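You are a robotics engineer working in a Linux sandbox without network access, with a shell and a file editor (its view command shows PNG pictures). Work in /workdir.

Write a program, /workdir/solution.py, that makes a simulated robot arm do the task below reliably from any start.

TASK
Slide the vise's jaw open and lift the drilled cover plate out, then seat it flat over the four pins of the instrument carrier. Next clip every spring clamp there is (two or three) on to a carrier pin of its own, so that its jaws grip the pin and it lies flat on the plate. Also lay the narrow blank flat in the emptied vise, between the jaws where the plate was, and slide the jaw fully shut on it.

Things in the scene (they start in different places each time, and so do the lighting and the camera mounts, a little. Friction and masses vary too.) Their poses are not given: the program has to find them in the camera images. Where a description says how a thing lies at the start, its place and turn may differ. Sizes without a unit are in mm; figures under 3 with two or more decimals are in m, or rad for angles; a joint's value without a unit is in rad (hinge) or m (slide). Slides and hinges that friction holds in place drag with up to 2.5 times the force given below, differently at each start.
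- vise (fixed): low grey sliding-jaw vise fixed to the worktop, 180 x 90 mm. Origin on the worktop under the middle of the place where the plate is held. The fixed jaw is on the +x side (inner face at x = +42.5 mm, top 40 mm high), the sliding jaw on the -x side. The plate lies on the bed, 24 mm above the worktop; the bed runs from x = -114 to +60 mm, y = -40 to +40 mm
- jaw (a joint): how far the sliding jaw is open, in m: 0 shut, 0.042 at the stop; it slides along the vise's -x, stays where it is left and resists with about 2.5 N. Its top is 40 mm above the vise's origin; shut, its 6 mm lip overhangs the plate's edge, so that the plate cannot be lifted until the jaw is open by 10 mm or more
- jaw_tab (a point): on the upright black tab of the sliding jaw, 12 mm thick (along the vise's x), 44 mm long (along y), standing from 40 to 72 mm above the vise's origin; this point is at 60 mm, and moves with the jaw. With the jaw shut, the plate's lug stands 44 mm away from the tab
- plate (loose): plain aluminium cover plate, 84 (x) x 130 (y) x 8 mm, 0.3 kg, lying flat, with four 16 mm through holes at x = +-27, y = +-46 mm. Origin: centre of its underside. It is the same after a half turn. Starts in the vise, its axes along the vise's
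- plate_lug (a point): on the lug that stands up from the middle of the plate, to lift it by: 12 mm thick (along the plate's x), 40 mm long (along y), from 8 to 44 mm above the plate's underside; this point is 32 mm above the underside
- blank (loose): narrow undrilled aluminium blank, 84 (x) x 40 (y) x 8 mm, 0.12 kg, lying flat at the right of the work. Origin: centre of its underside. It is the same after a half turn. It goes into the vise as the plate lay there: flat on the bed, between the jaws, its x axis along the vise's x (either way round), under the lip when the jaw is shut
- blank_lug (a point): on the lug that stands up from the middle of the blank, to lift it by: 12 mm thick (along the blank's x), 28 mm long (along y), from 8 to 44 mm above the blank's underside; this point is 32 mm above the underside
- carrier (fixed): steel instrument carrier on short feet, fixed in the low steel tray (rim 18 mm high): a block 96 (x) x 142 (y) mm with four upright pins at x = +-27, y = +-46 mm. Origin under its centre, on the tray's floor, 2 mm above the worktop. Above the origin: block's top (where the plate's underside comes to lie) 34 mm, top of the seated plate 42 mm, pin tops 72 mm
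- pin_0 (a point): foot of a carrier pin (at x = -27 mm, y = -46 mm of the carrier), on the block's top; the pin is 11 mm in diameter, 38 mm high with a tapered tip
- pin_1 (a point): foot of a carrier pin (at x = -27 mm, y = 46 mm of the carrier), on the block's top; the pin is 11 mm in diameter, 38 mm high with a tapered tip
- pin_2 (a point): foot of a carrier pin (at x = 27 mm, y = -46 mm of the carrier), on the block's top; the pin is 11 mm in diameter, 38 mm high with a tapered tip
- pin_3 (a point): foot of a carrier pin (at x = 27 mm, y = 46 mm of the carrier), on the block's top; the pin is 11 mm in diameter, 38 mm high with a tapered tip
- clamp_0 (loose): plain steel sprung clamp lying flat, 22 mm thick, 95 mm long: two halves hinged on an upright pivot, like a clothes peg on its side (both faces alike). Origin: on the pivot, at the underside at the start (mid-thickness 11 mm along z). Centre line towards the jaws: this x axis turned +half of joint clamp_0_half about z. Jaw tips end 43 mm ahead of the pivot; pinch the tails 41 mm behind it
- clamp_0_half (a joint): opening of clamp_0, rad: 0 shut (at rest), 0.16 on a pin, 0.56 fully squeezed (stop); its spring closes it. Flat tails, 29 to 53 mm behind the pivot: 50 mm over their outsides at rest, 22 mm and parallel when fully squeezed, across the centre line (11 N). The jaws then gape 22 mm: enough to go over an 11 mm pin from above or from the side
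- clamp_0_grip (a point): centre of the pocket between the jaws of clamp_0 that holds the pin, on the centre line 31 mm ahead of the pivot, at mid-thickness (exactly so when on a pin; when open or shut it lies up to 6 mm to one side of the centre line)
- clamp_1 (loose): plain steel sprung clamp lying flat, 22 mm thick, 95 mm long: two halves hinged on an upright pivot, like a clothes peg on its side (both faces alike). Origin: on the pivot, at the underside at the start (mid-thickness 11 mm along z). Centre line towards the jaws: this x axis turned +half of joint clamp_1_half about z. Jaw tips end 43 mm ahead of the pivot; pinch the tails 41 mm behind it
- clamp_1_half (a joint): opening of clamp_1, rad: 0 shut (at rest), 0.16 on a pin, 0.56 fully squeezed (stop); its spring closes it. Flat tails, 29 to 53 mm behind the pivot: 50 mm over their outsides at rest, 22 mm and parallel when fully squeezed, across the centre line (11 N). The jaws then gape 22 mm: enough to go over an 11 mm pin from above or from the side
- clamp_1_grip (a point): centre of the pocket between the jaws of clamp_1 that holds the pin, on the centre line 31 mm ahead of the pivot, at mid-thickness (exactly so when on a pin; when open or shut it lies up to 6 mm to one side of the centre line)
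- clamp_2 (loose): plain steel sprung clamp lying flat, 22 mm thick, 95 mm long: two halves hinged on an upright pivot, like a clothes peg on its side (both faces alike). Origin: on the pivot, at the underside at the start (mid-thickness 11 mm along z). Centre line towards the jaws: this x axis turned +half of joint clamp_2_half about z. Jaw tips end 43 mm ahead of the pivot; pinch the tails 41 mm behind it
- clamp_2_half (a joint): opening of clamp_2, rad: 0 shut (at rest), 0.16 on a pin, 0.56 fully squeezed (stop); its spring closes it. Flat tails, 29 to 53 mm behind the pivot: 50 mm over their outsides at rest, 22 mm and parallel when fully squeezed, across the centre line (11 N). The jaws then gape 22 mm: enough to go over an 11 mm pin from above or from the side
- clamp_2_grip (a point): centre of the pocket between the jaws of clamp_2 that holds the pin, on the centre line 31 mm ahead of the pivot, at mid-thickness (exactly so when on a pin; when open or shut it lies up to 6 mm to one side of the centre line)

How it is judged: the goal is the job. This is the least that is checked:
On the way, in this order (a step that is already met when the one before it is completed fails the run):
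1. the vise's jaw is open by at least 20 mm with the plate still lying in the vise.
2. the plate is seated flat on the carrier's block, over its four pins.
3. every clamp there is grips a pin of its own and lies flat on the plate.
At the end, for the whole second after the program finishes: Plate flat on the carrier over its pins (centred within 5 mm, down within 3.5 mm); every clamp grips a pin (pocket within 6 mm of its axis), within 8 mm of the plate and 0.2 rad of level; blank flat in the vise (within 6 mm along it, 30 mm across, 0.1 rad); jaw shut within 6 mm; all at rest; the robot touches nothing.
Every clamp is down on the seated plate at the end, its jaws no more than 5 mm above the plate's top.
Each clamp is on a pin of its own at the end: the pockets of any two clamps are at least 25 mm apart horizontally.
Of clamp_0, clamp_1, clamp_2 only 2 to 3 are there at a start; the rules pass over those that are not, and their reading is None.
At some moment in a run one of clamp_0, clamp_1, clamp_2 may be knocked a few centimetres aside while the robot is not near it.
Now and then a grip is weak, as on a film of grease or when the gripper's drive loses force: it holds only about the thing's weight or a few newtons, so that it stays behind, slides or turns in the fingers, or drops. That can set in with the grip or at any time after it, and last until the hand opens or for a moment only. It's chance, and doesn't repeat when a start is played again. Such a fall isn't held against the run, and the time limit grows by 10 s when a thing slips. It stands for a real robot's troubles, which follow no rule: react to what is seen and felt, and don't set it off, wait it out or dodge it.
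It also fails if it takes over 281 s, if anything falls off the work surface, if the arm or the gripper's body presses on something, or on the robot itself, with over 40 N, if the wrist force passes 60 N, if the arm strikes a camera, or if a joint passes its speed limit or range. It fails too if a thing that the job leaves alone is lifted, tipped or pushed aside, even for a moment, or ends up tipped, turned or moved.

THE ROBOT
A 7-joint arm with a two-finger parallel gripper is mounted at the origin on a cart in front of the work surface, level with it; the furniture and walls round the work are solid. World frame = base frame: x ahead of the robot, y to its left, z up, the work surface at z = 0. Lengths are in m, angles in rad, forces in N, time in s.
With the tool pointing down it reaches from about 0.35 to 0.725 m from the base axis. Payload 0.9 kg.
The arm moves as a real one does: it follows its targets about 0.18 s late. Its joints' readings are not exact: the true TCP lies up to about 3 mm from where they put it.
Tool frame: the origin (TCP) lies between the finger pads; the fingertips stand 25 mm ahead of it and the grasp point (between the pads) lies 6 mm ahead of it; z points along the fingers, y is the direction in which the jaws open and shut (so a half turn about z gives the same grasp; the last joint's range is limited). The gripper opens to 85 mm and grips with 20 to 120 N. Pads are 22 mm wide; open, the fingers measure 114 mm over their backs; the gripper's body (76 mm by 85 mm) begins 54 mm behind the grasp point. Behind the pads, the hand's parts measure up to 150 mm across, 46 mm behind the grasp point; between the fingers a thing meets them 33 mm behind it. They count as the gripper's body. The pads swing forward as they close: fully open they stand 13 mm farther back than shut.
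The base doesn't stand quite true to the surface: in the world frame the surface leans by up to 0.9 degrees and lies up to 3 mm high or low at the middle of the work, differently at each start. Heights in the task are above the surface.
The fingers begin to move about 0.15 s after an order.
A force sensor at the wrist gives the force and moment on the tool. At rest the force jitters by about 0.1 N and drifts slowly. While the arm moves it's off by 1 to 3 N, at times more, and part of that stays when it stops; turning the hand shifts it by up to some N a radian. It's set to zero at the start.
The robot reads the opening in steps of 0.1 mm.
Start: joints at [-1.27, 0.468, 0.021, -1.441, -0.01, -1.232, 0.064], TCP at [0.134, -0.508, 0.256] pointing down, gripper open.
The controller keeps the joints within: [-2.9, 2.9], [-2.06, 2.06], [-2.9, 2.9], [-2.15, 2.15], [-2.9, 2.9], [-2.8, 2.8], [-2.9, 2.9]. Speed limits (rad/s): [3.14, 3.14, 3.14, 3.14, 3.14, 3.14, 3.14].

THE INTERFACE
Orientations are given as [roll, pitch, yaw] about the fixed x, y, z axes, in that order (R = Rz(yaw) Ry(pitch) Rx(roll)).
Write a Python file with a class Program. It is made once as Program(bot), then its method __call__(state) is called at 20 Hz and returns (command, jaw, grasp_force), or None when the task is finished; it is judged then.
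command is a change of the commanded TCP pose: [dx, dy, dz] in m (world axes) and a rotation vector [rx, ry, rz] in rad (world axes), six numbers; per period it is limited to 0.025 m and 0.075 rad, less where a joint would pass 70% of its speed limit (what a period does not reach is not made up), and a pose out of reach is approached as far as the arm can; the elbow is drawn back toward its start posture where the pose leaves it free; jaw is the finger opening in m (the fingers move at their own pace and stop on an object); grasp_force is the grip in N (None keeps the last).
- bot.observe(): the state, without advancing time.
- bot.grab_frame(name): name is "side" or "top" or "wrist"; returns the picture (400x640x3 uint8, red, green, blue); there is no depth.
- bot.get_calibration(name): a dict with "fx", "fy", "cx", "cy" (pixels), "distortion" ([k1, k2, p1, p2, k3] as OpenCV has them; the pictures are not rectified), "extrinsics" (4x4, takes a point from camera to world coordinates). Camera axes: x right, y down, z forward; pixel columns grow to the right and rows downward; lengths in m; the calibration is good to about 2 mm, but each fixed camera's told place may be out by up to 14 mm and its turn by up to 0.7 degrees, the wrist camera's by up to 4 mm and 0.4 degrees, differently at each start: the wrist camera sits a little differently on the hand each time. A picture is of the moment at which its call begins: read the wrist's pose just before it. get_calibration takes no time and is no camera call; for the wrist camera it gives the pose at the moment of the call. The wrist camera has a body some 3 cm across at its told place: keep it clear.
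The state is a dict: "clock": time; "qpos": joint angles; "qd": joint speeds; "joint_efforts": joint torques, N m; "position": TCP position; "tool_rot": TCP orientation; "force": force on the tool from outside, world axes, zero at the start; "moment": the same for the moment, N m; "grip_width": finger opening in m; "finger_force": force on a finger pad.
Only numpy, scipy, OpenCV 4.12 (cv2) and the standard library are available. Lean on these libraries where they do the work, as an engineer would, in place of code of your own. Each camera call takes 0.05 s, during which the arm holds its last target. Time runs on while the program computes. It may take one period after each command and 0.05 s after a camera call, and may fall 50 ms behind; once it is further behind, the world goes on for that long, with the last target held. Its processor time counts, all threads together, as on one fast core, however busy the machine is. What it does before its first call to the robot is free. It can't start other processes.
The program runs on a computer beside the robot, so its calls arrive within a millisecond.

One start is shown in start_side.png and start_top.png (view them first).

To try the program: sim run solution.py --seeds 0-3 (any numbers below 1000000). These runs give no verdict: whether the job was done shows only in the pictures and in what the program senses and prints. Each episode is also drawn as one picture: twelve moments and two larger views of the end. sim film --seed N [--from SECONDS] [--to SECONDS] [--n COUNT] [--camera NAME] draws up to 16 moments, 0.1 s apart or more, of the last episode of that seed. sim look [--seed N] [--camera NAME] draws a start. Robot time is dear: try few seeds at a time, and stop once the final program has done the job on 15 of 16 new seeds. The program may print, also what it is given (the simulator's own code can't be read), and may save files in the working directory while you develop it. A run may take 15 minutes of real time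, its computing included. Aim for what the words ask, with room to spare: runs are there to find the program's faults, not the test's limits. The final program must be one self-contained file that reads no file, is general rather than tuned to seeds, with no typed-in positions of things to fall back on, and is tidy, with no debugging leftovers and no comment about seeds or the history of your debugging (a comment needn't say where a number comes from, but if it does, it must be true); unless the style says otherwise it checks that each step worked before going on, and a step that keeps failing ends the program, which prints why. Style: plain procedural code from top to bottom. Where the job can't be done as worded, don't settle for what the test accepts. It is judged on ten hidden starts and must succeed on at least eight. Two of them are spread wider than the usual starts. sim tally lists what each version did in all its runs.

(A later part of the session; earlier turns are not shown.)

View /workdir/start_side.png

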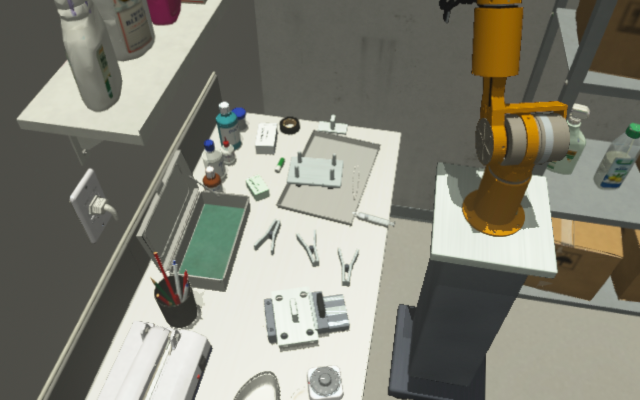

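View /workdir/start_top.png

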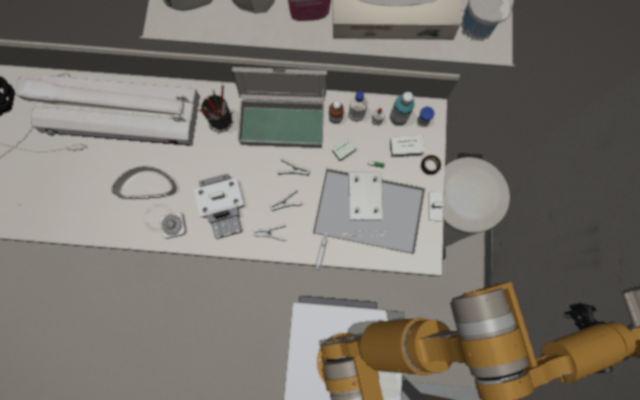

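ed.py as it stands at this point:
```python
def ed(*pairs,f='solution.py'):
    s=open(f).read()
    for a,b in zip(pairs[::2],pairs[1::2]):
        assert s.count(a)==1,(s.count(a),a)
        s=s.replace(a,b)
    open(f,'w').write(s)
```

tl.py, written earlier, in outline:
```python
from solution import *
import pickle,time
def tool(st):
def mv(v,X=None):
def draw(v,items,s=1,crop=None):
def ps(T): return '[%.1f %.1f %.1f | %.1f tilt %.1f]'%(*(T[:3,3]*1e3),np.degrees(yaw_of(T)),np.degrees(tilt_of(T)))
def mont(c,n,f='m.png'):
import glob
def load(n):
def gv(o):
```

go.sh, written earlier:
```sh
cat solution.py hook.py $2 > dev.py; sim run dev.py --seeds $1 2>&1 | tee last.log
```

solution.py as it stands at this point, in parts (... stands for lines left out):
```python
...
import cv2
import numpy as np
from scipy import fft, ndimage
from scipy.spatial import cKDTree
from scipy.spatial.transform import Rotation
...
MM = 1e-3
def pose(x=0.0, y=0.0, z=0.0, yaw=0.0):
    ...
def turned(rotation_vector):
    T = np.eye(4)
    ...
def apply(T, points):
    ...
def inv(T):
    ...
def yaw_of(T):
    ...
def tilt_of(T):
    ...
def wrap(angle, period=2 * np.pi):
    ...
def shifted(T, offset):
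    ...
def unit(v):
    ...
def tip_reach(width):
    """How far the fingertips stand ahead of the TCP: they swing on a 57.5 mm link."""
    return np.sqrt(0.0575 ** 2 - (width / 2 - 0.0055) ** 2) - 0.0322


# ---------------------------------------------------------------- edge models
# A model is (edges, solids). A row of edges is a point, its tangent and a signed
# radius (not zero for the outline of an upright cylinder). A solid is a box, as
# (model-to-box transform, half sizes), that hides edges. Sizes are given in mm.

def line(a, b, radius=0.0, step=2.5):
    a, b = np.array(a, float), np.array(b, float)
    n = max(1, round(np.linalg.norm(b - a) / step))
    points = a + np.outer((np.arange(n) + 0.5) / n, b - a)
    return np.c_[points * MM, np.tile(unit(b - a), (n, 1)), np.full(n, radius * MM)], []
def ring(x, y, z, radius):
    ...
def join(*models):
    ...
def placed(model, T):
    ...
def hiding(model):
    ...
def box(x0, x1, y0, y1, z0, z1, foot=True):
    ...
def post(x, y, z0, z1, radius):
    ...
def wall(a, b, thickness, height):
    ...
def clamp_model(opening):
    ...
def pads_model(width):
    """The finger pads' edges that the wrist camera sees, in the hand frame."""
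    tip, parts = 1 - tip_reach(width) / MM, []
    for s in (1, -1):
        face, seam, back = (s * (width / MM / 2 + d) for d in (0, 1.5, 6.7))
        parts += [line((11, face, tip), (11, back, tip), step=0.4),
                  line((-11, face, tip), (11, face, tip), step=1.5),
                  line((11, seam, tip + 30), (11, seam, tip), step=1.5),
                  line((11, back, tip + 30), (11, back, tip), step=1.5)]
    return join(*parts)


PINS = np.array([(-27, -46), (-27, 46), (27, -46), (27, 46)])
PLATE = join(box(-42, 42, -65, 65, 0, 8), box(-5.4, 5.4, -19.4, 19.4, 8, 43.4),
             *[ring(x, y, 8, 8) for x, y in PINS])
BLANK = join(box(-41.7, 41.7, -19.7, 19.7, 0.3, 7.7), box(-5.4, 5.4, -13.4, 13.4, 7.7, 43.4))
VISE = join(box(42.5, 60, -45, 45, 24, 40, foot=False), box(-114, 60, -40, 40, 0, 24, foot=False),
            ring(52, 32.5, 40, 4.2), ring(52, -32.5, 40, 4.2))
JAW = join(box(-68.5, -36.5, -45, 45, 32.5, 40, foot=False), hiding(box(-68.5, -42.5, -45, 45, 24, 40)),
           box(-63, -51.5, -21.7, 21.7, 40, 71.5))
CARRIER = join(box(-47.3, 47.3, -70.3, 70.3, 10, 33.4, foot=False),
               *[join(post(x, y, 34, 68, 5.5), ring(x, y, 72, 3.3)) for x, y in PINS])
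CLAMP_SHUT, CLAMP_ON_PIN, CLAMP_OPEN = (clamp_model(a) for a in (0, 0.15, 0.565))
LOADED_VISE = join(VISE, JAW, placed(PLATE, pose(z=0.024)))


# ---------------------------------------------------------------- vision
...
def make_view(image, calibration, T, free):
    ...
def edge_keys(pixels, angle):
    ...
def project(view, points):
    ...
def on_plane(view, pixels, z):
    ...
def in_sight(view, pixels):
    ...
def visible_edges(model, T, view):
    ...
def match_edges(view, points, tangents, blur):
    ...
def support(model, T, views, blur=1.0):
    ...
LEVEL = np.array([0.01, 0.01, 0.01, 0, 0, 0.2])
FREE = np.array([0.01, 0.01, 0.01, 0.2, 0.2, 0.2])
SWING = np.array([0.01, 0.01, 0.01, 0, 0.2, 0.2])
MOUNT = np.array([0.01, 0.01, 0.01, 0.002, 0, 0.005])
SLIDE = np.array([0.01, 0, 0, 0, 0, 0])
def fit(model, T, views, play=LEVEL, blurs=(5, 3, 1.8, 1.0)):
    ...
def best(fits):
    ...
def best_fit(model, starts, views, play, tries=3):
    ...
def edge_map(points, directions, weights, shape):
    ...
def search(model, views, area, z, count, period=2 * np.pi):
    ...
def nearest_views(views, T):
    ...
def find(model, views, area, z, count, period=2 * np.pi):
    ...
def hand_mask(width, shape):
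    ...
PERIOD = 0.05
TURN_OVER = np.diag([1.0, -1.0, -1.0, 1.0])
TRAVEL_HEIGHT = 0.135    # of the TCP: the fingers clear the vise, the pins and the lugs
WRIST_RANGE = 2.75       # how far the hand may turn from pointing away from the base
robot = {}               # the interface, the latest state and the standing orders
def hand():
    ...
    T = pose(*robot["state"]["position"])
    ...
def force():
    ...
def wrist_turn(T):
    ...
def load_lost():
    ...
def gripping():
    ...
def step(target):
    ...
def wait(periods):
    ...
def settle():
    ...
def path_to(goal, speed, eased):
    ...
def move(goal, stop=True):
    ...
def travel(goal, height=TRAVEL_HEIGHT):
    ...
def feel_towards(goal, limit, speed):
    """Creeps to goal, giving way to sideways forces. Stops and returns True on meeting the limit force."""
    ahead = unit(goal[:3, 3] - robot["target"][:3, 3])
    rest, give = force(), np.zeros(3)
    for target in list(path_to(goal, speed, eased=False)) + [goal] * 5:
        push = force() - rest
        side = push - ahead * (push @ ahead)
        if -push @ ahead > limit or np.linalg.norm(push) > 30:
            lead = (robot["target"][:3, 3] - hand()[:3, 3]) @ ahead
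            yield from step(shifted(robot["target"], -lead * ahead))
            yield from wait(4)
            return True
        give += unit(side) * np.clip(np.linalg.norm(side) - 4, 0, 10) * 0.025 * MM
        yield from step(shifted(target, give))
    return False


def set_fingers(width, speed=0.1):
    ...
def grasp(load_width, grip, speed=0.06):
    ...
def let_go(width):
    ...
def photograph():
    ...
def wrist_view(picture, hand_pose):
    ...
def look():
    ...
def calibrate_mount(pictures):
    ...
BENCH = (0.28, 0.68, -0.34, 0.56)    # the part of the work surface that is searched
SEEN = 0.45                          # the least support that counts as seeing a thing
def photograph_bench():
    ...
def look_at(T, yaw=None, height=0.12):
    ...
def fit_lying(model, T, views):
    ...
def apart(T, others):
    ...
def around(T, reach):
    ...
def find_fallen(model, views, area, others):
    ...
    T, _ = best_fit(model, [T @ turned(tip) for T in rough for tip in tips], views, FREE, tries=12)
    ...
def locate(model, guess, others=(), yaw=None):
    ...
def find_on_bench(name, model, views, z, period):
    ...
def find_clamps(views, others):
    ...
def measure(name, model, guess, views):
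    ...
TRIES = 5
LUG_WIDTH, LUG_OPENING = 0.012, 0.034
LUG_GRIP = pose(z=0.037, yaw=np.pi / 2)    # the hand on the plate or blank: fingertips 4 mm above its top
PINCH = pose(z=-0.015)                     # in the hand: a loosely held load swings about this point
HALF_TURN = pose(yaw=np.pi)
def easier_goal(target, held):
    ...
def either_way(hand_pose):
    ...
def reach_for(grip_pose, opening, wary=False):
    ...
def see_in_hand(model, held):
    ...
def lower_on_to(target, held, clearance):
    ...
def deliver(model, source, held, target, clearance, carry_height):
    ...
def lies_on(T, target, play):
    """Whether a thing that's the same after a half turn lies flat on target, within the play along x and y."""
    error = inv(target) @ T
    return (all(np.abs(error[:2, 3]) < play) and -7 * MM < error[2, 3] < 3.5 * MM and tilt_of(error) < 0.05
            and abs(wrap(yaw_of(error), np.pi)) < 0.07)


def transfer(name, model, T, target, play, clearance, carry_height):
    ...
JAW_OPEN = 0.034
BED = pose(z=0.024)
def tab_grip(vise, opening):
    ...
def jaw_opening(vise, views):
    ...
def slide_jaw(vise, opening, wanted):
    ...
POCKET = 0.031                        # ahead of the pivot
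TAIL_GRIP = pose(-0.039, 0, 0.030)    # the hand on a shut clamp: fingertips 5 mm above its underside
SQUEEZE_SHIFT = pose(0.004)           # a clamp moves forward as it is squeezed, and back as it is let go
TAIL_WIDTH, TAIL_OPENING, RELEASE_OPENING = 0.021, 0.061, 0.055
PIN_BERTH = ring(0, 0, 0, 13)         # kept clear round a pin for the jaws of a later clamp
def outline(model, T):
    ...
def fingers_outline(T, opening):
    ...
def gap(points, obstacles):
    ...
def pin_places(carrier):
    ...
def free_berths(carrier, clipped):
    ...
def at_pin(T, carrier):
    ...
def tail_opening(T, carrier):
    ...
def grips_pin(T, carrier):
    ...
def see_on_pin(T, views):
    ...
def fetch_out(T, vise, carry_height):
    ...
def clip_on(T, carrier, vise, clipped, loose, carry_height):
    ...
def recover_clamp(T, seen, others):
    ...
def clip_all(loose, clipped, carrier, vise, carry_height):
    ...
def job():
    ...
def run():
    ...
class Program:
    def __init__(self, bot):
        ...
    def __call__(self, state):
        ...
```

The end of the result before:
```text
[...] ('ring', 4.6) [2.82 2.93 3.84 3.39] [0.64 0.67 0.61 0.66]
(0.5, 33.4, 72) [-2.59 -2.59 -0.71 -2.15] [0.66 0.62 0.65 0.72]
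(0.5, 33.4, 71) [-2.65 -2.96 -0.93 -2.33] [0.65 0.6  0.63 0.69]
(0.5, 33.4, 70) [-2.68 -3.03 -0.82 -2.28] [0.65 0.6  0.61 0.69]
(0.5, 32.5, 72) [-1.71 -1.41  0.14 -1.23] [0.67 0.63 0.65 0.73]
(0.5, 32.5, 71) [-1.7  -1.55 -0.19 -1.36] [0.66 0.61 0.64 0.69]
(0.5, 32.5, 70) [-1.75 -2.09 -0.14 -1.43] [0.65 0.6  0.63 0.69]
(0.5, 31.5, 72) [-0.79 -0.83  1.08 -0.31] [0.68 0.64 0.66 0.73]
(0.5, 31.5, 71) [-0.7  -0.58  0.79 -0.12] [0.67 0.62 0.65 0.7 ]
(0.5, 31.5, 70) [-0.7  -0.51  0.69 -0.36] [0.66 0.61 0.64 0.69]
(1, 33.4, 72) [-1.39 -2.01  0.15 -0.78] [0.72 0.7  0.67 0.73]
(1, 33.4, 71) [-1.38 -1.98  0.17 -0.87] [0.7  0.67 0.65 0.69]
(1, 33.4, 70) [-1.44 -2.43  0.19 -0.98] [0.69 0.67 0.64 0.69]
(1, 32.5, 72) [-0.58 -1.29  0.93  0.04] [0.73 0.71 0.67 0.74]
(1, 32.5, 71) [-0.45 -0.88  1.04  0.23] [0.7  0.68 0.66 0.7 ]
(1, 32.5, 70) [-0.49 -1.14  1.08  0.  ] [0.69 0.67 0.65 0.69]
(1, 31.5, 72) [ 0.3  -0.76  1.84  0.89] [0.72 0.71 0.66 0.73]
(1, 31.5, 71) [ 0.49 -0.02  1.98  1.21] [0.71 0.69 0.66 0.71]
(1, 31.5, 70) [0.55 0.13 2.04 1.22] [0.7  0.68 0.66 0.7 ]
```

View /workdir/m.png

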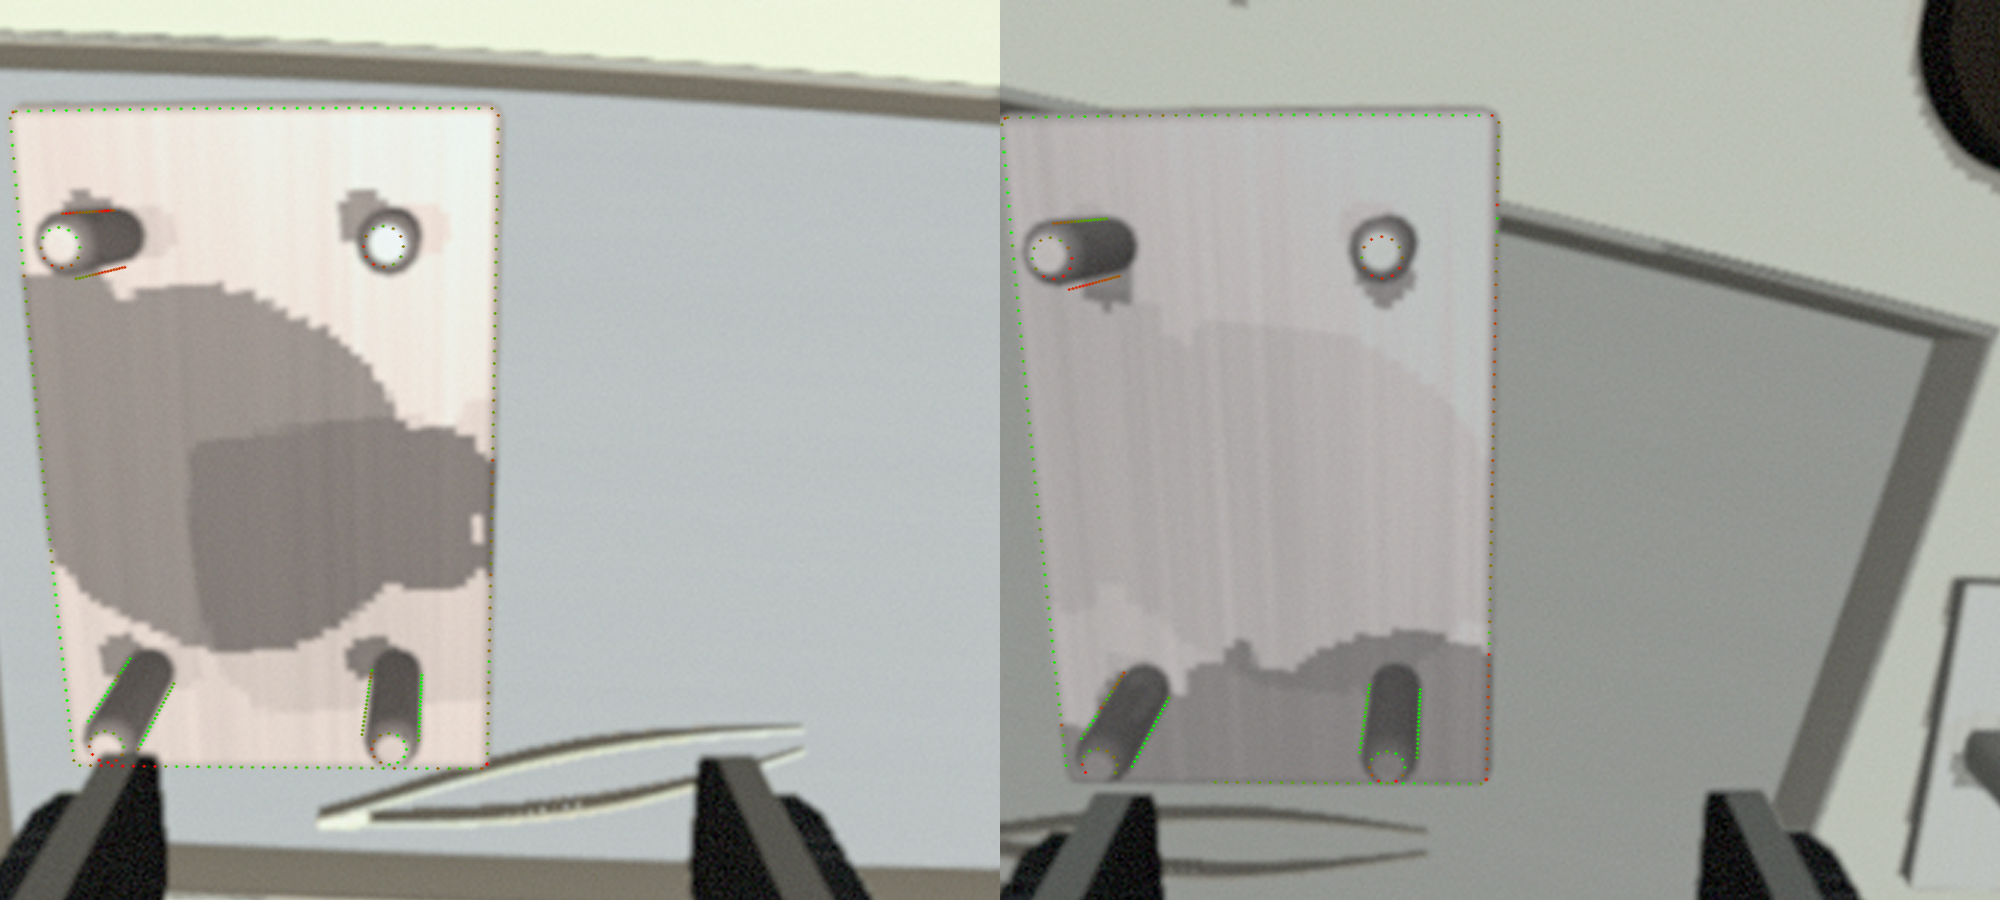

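```bash
cd /workdir; rm d/r*; python3 - <<'E'
from ed import ed
ed('box(-47.3, 47.3, -70.3, 70.3, 10, 33.4','box(-46.8, 46.8, -69.8, 69.8, 10, 32.8','-lead * ahead','-(lead + 0.5 * MM) * ahead',
'Sizes are given in mm.','Sizes are given in mm,\n# a little under the true ones where edges are rounded.','error[2, 3] < 3.5 * MM','error[2, 3] < 4 * MM')
E
time sh go.sh 5-8 drop.py | grep -v -e jaw_op -e find_on_b -e measure -e calibr -e 'grasp True'
```

```text
seed 5: stopped at 281.01 s: out of time (281.01 s, 48.8 s of it while the program computed)
  peaks (forces smoothed over 0.04 s; joint_speed as a share of its limit): {'wrist_N': 21.57, 'joint_speed': 0.46}
  printed:
    LOG d/r59820.pkl
    12.5 find_clamps  [397.4 192.4 -4.2 | 37.3 t0.0](0.7, [5, 6]) [496.1 305.3 -1.8 | -131.2 t0.0](0.66, [6, 7]) [533.3 194.4 -1.2 | -28.6 t0.0](0.65, [6, 4]) 
    45.1 see_in_hand  [0.6 -0.1 -37.5 | -90.0 t0.0] 0.71/0.71 t0.4 v14
    49.1 see_in_hand  [0.5 -0.1 -37.1 | -90.1 t0.0] 0.68/0.68 t0.1 v15
    53.5 lower_on_to True [ 0.3 -0.6  1. ]
    57.1 locate [457.6 28.1 32.3 | 85.1 t0.0](0.66, [16, 17]) 
    57.1 lies_on  True [-0.7 -0.2 0.2 | 0.1 t0.0]
    61.2 locate [397.8 191.5 -1.8 | 37.1 t0.0](0.73, [18, 19]) 
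    67.5 see_in_hand  [44.2 0.1 -29.7 | 0.2 t0.0] 0.70/0.71 t1.8 v20
    69.7 DROP [442.5 -38.2 136.2 | 39.4 t0.4]
    70.2 see_in_hand  None 0.70/0.71 t1.8 v20
    The clamp is not on its pin; trying again.
    80.8 find_fallen  [457.2 -132.8 -6.4 | -93.7 t0.0](0.75, [25, 26]) 0.7549 
    86.2 find_fallen  [457.5 -132.5 -6.1 | -93.5 t0.0](0.74, [27, 28]) 0.7425 
    86.2 locate [457.5 -132.5 -6.1 | -93.5 t0.0](0.74, [27, 28]) 
    99.0 see_in_hand  [42.6 -0.4 -30.2 | -0.1 t0.0] 0.68/0.70 t2.0 v29
    103.7 see_in_hand  [42.9 -0.3 -29.6 | -0.1 t0.0] 0.67/0.68 t0.7 v30
    108.0 lower_on_to True [-0.  -0.6 -2.5]
    111.7 grips_pin  True ('[477.8 -21.9 40.6 | 39.8 t0.0](0.73, [31, 32])', array([-0.5,  0.5, -0.4]))
    117.9 locate [495.3 304.8 1.0 | -131.1 t0.0](0.71, [33, 34]) 
    127.2 see_in_hand  [-43.0 -0.0 -30.0 | -180.0 t0.0] 0.20/0.34 t0.0 v34
    130.1 see_in_hand  [-43.0 -0.0 -30.0 | -180.0 t0.0] 0.20/0.34 t0.0 v34
    133.5 lower_on_to True [-0.2 -0.1  3.7]
    137.4 grips_pin  True ('[486.8 74.2 41.0 | -49.8 t0.0](0.64, [35, 36])', array([-1.7, -0.1, -0.7]))
    143.3 locate [533.0 194.3 -0.7 | -28.7 t0.0](0.74, [37, 38]) 
    149.7 see_in_hand  [42.8 -0.0 -31.4 | -0.5 t0.0] 0.65/0.65 t0.1 v39
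    152.1 see_in_hand  [42.8 0.1 -31.5 | -0.0 t0.0] 0.64/0.64 t0.1 v40
    155.7 lower_on_to True [-0.  -0.1 -1.2]
    159.7 grips_pin  True ('[395.6 84.4 40.1 | -55.0 t0.0](0.67, [41, 42])', array([-0.3,  1. ,  0.2]))
    164.0 locate [379.7 -224.2 -7.7 | -3.4 t0.0](0.64, [43, 44]) 
    169.7 see_in_hand  [0.4 -0.1 -36.4 | 90.0 t0.0] 0.72/0.77 t1.7 v45
    173.3 DROP [468.4 288.3 142.2 | 57.3 t0.3]
    173.8 see_in_hand  None 0.72/0.77 t1.7 v45
    181.9 find_fallen  [472.1 430.4 41.0 | -167.7 t11.4](0.39, [48, 49]) 0.3929 
    186.6 find_fallen  [478.4 436.0 38.8 | 14.6 t3.3](0.43, [50, 51]) 0.4250 
    200.8 find_fallen  [502.9 427.5 78.9 | -164.5 t0.0](0.38, [52, 53]) 0.3750 
    210.1 find_fallen  [522.4 460.6 -16.3 | 104.8 t0.0](0.48, [59, 60]) 0.4805 
    210.1 locate [522.4 460.6 -16.3 | 104.8 t0.0](0.48, [59, 60]) 
    210.1 lies_on  False [26.7 3.8 -42.2 | 90.3 t0.0]
    The blank is not in its place; trying again.
    216.5 REACH BLOCKED [-0.0 -0.2 33.1 | 0.0 t0.1]
    223.0 find_fallen  [500.4 463.9 35.2 | 14.6 t26.1](0.41, [63, 64]) 0.4137 
    227.0 find_fallen  [524.1 457.4 10.1 | 104.9 t0.0](0.43, [65, 66]) 0.4285 
    239.1 find_fallen  [502.9 426.4 81.1 | 14.9 t0.0](0.41, [67, 68]) 0.4065 
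    248.7 find_fallen  [522.4 460.8 -17.2 | -75.1 t0.0](0.5, [74, 75]) 0.5009 
    248.7 locate [522.4 460.8 -17.2 | -75.1 t0.0](0.5, [74, 75]) 
    248.7 lies_on  False [26.8 3.9 -43.0 | -89.6 t0.0]
    The blank is not in its place; trying again.
    255.1 REACH BLOCKED [-0.0 -0.2 34.0 | 0.0 t0.1]
    261.8 find_fallen  [524.7 458.1 14.1 | 104.9 t0.0](0.42, [78, 79]) 0.4157 
    266.2 find_fallen  [504.9 443.4 71.5 | -165.3 t0.0](0.44, [80, 81]) 0.4381 
    266.2 locate [520.5 456.4 10.4 | 104.7 t5.4](0.45, [80, 81]) 
    266.2 lies_on  False [23.9 0.1 -15.5 | 90.2 t5.4]
    The blank is not in its place; trying again.
    272.1 REACH BLOCKED [0.0 -0.3 6.8 | -0.0 t0.1]
    275.4 locate [521.1 456.3 10.1 | -75.5 t3.8](0.47, [82, 83]) 
    275.4 lies_on  False [24.4 -0.0 -15.7 | -89.9 t3.8]
    The blank is not in its place; trying again.
    280.4 REACH BLOCKED [0.0 -0.3 6.9 | -0.0 t0.1]
seed 6: ran (238.52 s, 28.62 s of it while the program computed)
  peaks (forces smoothed over 0.04 s; joint_speed as a share of its limit): {'wrist_N': 26.91, 'joint_speed': 0.47}
  printed:
    LOG d/r39478.pkl
    12.4 find_clamps  [356.3 224.2 -1.5 | 44.0 t0.0](0.66, [5, 6]) [444.1 165.3 -0.4 | 94.7 t0.0](0.64, [5, 4]) [526.3 160.5 0.2 | -97.0 t0.0](0.62, [4, 5]) 
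    45.0 see_in_hand  [0.8 0.2 -37.9 | -90.0 t0.0] 0.76/0.76 t0.1 v14
    48.7 see_in_hand  [0.8 0.1 -37.7 | -90.0 t0.0] 0.75/0.75 t0.3 v15
    53.1 lower_on_to True [ 0.4 -0.3  0.5]
    56.7 locate [468.3 -50.2 37.1 | 95.6 t0.0](0.59, [16, 17]) 
    56.7 lies_on  True [-0.5 -0.0 1.6 | 0.1 t0.0]
    60.8 locate [357.9 225.8 1.6 | 45.2 t0.0](0.75, [18, 19]) 
    67.5 see_in_hand  [44.4 0.1 -30.3 | 0.3 t0.0] 0.68/0.70 t2.4 v20
    69.6 DROP [364.5 -47.3 136.2 | 45.1 t0.2]
    70.4 see_in_hand  None 0.07/0.18 t40.4 v21
    The clamp is not on its pin; trying again.
    81.6 find_fallen  [474.2 -143.6 -1.2 | 29.4 t0.0](0.66, [26, 27]) 0.6596 
    86.3 find_fallen  [473.9 -142.8 1.1 | 29.3 t0.0](0.65, [28, 29]) 0.6505 
    86.3 locate [473.9 -142.8 1.1 | 29.3 t0.0](0.65, [28, 29]) 
    93.9 REACH BLOCKED [-0.2 -0.8 9.0 | 0.0 t0.1]
    102.2 see_in_hand  [-25.0 0.0 -30.0 | 0.0 t0.0] 0.71/0.71 t2.7 v29
    105.8 see_in_hand  [-25.0 0.0 -30.0 | 0.0 t0.0] 0.71/0.71 t2.7 v29
    110.2 lower_on_to True [ 0.1 -0.5  0.3]
    The clamp is not on its pin; trying again.
    114.4 locate [435.1 346.5 25.3 | 106.3 t0.0](0.7, [30, 31]) 
    121.6 see_in_hand  [43.6 -0.1 -28.3 | 0.2 t0.0] 0.61/0.64 t2.0 v32
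    125.4 see_in_hand  [43.9 -0.0 -27.6 | 0.4 t0.0] 0.65/0.68 t2.8 v33
    129.3 lower_on_to True [ 0.1 -0.6 -2.8]
    133.5 grips_pin  True ('[404.2 -102.1 42.7 | 43.8 t3.5](0.68, [34, 35])', array([-1.3,  0.9,  0.6]))
    139.2 locate [526.3 160.2 1.3 | -97.4 t0.0](0.74, [36, 37]) 
    145.7 see_in_hand  [43.3 -0.2 -32.7 | 0.3 t0.0] 0.67/0.67 t0.3 v38
    148.7 see_in_hand  [43.4 0.1 -31.1 | -0.1 t0.0] 0.69/0.69 t0.3 v39
    152.9 lower_on_to True [ 0.3 -0.3 -1.4]
    156.6 grips_pin  True ('[535.9 -49.1 43.8 | -130.2 t0.0](0.73, [40, 41])', array([-0.9,  0.2,  1.2]))
    163.8 locate [444.9 164.7 1.9 | 94.6 t0.0](0.74, [42, 43]) 
    170.1 see_in_hand  [43.7 -1.0 -39.5 | -1.9 t0.0] 0.64/0.64 t1.6 v44
    174.7 see_in_hand  [43.9 -1.1 -38.8 | -1.6 t0.0] 0.61/0.53 t24.3 v45
    178.9 lower_on_to True [-0.4 -0.4 -3. ]
    182.9 grips_pin  True ('[487.8 1.0 43.5 | -38.9 t0.0](0.7, [46, 47])', array([-0.4, -0.3,  1.6]))
    187.1 locate [412.1 -237.0 -1.3 | -176.4 t0.0](0.66, [48, 49]) 
    192.7 see_in_hand  [0.0 -0.3 -35.2 | -90.2 t0.0] 0.76/0.82 t1.9 v50
    196.3 DROP [435.5 201.8 141.0 | 58.6 t0.3]
    196.7 see_in_hand  None 0.76/0.82 t1.9 v50
    201.0 locate [433.8 258.1 0.5 | 172.4 t0.0](0.68, [51, 52]) 
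    201.0 lies_on  False [-36.6 -84.8 -24.7 | 155.7 t0.0]
    The blank is not in its place; trying again.
    208.6 see_in_hand  [1.1 0.2 -35.9 | 90.0 t0.0] 0.75/0.79 t1.6 v53
    211.0 see_in_hand  [1.4 -0.1 -35.3 | 89.9 t0.0] 0.72/0.75 t1.6 v54
    214.2 lower_on_to True [ 0.1 -0.3  1.8]
    218.0 locate [445.0 348.9 25.8 | -163.3 t0.0](0.7, [55, 56]) 
    218.0 lies_on  True [0.2 -1.1 0.7 | -180.0 t0.0]
    230.7 lies_on  True [-0.9 -1.5 -0.5 | -179.9 t0.0]
    235.5 grips_pin  True ('[402.9 -101.2 40.7 | 43.9 t4.5](0.71, [61, 62])', array([-0.8, -0.7,  2.3]))
    235.5 grips_pin  True ('[402.9 -101.2 40.7 | 43.9 t4.5](0.71, [61, 62])', array([-0.8, -0.7,  2.3]))
    235.5 grips_pin  True ('[536.2 -49.6 41.9 | -130.3 t0.0](0.66, [61, 62])', array([-1.1, -0.3,  3.2]))
    235.5 grips_pin  True ('[536.2 -49.6 41.9 | -130.3 t0.0](0.66, [61, 62])', array([-1.1, -0.3,  3.2]))
    235.5 grips_pin  True ('[488.5 0.5 42.7 | -38.9 t0.0](0.67, [61, 62])', array([-1.2, -0.4,  2.4]))
    235.5 grips_pin  True ('[488.5 0.5 42.7 | -38.9 t0.0](0.67, [61, 62])', array([-1.2, -0.4,  2.4]))
    The job is done.
seed 7: stopped at 85.01 s: the arm or the gripper's body pressed on something with over 40 N (arm wrist1 on wall_shelf_c0) (85.01 s, 13.17 s of it while the program computed)
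  peaks (forces smoothed over 0.04 s; joint_speed as a share of its limit): {'wrist_N': 21.69, 'joint_speed': 0.35}
  printed:
    LOG d/r65226.pkl
    12.5 find_clamps  [387.5 280.9 0.5 | 151.4 t0.0](0.68, [6, 5]) [487.1 207.4 2.7 | 117.7 t0.0](0.63, [5, 6]) 
    44.8 see_in_hand  [0.9 -0.2 -37.8 | -89.9 t0.0] 0.71/0.72 t0.4 v14
    48.7 see_in_hand  [0.9 -0.3 -37.8 | -90.0 t0.0] 0.70/0.70 t0.3 v15
    53.2 lower_on_to True [ 0.  -0.6 -0.3]
    56.8 locate [468.9 -19.5 33.8 | -94.1 t0.0](0.67, [16, 17]) 
    56.8 lies_on  True [-0.4 0.2 -0.9 | -179.9 t0.0]
    62.4 locate [487.1 206.9 1.7 | 117.2 t0.0](0.71, [18, 19]) 
    68.7 see_in_hand  [44.7 0.1 -32.6 | -0.5 t0.0] 0.63/0.66 t1.2 v20
    73.1 DROP [548.0 55.1 140.6 | -58.0 t0.3]
    73.9 see_in_hand  None 0.63/0.66 t1.2 v20
    The clamp is not on its pin; trying again.
seed 8: ran (107.27 s, 23.18 s of it while the program computed)
  peaks (forces smoothed over 0.04 s; joint_speed as a share of its limit): {'wrist_N': 31.71, 'joint_speed': 0.35}
  printed:
    LOG d/r44061.pkl
    12.5 find_clamps  [344.0 280.2 -3.8 | 21.7 t0.0](0.66, [5, 6]) [479.7 270.1 -4.9 | 29.6 t0.0](0.61, [6, 5]) [527.6 208.5 -7.5 | 67.9 t0.0](0.6, [6, 5]) 
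    44.4 see_in_hand  [0.8 -0.1 -38.1 | -90.0 t0.0] 0.69/0.70 t0.4 v14
    48.7 see_in_hand  [0.7 -0.2 -38.2 | -90.1 t0.0] 0.64/0.65 t0.3 v15
    53.2 lower_on_to True [ 0.1 -0.3 -0.9]
    56.9 locate [458.7 -18.0 34.4 | -94.9 t0.0](0.65, [16, 17]) 
    56.9 lies_on  True [-0.4 0.1 -0.2 | 179.9 t0.0]
    61.1 locate [344.4 278.8 -1.8 | 22.1 t0.0](0.75, [18, 19]) 
    67.5 see_in_hand  [44.0 0.2 -31.1 | 0.7 t0.0] 0.64/0.64 t0.3 v20
    69.3 DROP [344.0 177.6 135.2 | 26.7 t0.1]
    70.1 see_in_hand  None 0.64/0.64 t0.3 v20
    The clamp is not on its pin; trying again.
    77.7 find_fallen  [350.4 -38.9 -24.0 | 86.2 t12.0](0.43, [23, 24]) 0.4306 
    82.0 find_fallen  [361.1 -12.5 -15.3 | 90.2 t36.6](0.38, [25, 26]) 0.3831 
    94.8 find_fallen  [540.5 -21.2 15.2 | 99.5 t0.0](0.28, [27, 28]) 0.2803 
    103.5 find_fallen  [538.3 -30.8 8.5 | -98.8 t42.8](0.36, [34, 35]) 0.3585 
    103.5 locate None 
    Stopped: lost sight of a clamp.
seed 5 drawn, picture: /workdir/pics/film_19_5.png
seed 6 drawn, picture: /workdir/pics/film_19_6.png
seed 7 drawn, picture: /workdir/pics/film_19_7.png
seed 8 drawn, picture: /workdir/pics/film_19_8.png
4 run

real	7m29.534s
user	0m0.040s
sys	0m0.015s
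```

```bash
cd /workdir; python3 - <<'E'
from tl import *
c=[]
for n,ids in((59820,(46,50,60)),(39478,(44,45,61)),(65226,(21,22,23)),(44061,(21,23,31))):
    V,S=load(n);c+=[draw(gv(V[i]),[(CLAMP_OPEN,V[i]['hand']@P(43.9,-1.1,-38.8,-1.6))] if i==45 else [],1) for i in ids]
    if n==65226: tr(S,79,86,10);print(S[-1,13:])
    if n==39478: tr(S,168,170,4);tr(S,177.8,179,2)
mont(c,3)
E
```

View /workdir/m.png

```bash
cd /workdir; sim film --seed 8 --from 69.3 --to 70.4 --n 8 --camera top; cp $(ls -t pics/* | head -1) m2.png
```

View /workdir/m2.png

```text
168.02 [448.1 126.7  36.5] [-0.1 -0.9  2.2] [ 3.1  3.5 -1.8] [61.   2.8 52.2]
168.22 [446.  126.2  36.7] [ 2.1 -0.4  2. ] [-2.6  3.3  2.3] [52.4  2.4 40.6]
168.42 [446.4 125.1  37.9] [1.6 0.7 0.8] [-3.   2.3  8.8] [41.   9.5 29. ]
168.62 [447.6 124.4  39. ] [0.1 1.3 0.2] [-1.3  0.2  9.6] [29.4 10.4 17.4]
168.82 [448.3 124.2  39.6] [-0.7  1.4 -0.1] [-1.1 -0.7 11.6] [19.7 48.7  5.8]
169.02 [448.1 124.1  39.7] [-0.5  1.5 -0.1] [ 1.5 -0.5  3.7] [19.7 48.4  0. ]
169.22 [447.2 124.2  39.7] [0.4 1.4 1.2] [ 0.6 -2.2  2. ] [19.7 48.5  0. ]
169.42 [445.5 124.6  41.4] [ 2.1  1.  21.5] [-1.2 -1.8 -1.6] [19.7 48.6  0. ]
169.62 [447.  125.1  60.9] [ 0.6  0.5 18.7] [-1.5 -1.  -1.1] [19.7 48.6  0. ]
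169.82 [448.2 125.4  77.5] [-0.5  0.1  2.1] [-1.2 -1.8 -0.3] [19.7 48.6  0. ]
177.84 [457.1  26.7  95.8] [-0.1  0.3 -4.6] [-0.7  0.7 -0.7] [19.7 48.6  0. ]
177.94 [457.1  26.7  94. ] [-0.1  0.3 -4.6] [-0.6  0.3 -0.6] [19.7 48.6  0. ]
178.04 [457.1  26.7  92.2] [-0.1  0.3 -4.6] [-0.6  0.5 -0.3] [19.7 48.6  0. ]
178.14 [457.1  26.7  90.4] [-0.1  0.3 -4.6] [-0.8  0.4 -0.7] [19.7 48.6  0. ]
178.24 [457.1  26.7  88.6] [-0.1  0.3 -4.6] [-0.6  0.5 -0.5] [19.7 48.6  0. ]
178.34 [457.1  26.7  86.8] [-0.1  0.3 -4.6] [-0.6  0.1 -0.7] [19.7 48.6  0. ]
178.44 [457.1  26.7  85. ] [-0.1  0.3 -4.6] [-0.6  0.5 -0.4] [19.7 48.6  0. ]
178.54 [457.1  26.7  83.2] [-0.1  0.3 -4.6] [-1.1  0.4 -0.4] [19.7 48.6  0. ]
178.64 [456.9  26.9  81.7] [0.1 0.1 0.5] [-3.3  1.7  7.4] [19.7 49.4  0. ]
178.74 [456.6  26.6  80.9] [0.4 0.4 1.3] [-5.7  3.  12.5] [19.7 49.6  0. ]
178.84 [456.7  26.7  80.8] [0.3 0.3 1.4] [-6.8  2.6 13.2] [19.7 49.8  0. ]
178.94 [456.7  26.7  80.9] [0.3 0.3 1.3] [-6.4  2.3 12.6] [19.7 49.7 25.5]
79.00 [574.8 -21.4 142.4] [-9.   5.   2.5] [ 0.2 -0.6 -0.2] [70.  0. 70.]
79.50 [529.8   2.9 158. ] [-13.3   6.5   3.7] [-0.  -1.3  0.6] [70.  0. 70.]
80.00 [516.5   8.8 162.3] [-0.1  0.5 -0.5] [ 0.4 -0.9 -0.3] [70.  0. 70.]
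80.65 [521.5   6.1 163.8] [ 26.9 -13.4  -2. ] [-0.1 -1.   0.3] [70.  0. 70.]
81.15 [576.8 -22.9 163.1] [ 3.5 -1.  -1.3] [ 0.2 -0.9  0.2] [70.  0. 70.]
81.65 [580.3 -24.  162.5] [-0.   0.1 -0.7] [ 0.1 -0.4 -0.1] [70.  0. 70.]
82.92 [561.4 -14.6 177.1] [-33.3  17.8  27.2] [ 0.3 -1.4 -0.1] [70.  0. 70.]
83.42 [493.1  21.8 234.9] [-8.6  4.1  5.1] [-0.2 -0.6 -0.4] [70.  0. 70.]
84.07 [488.8  22.9 241.8] [ 32.2 -15.9  -1.8] [-1.1 -0.4  0.7] [70.  0. 70.]
84.57 [579.2 -22.7 242. ] [ 31.8 -17.2  -2. ] [ 1.  -1.  -1.3] [70.  0. 70.]
[-0.04  0.68  0.05 -1.14 -0.03 -1.34  2.06]
```

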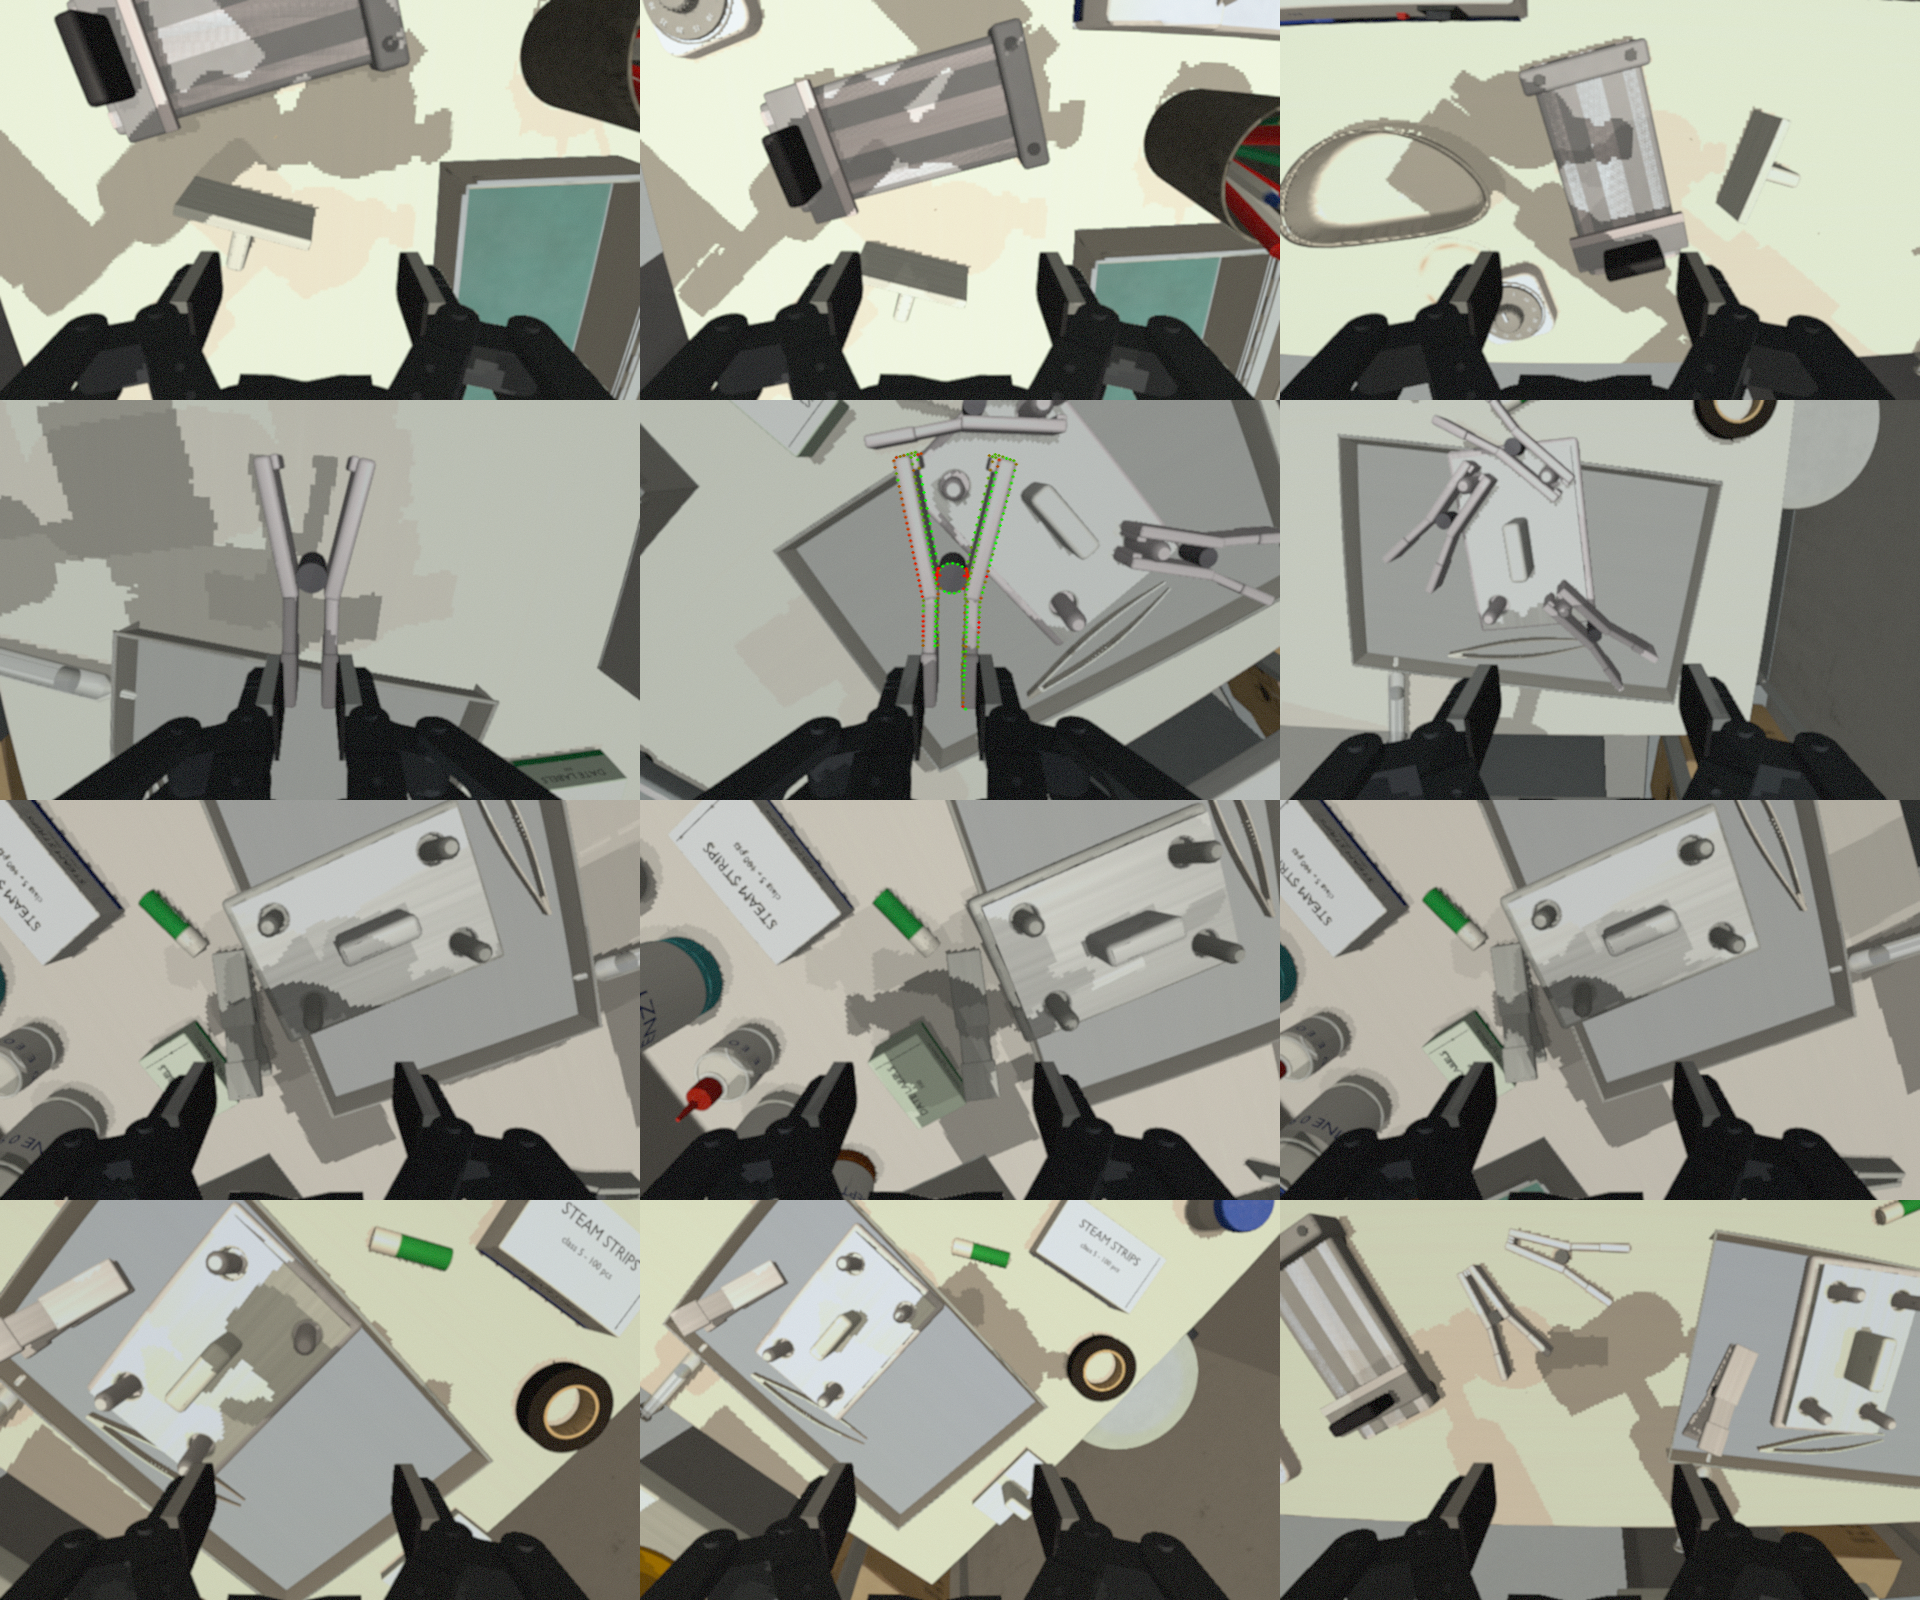

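```text
picture: /workdir/pics/part_0_8.png
```

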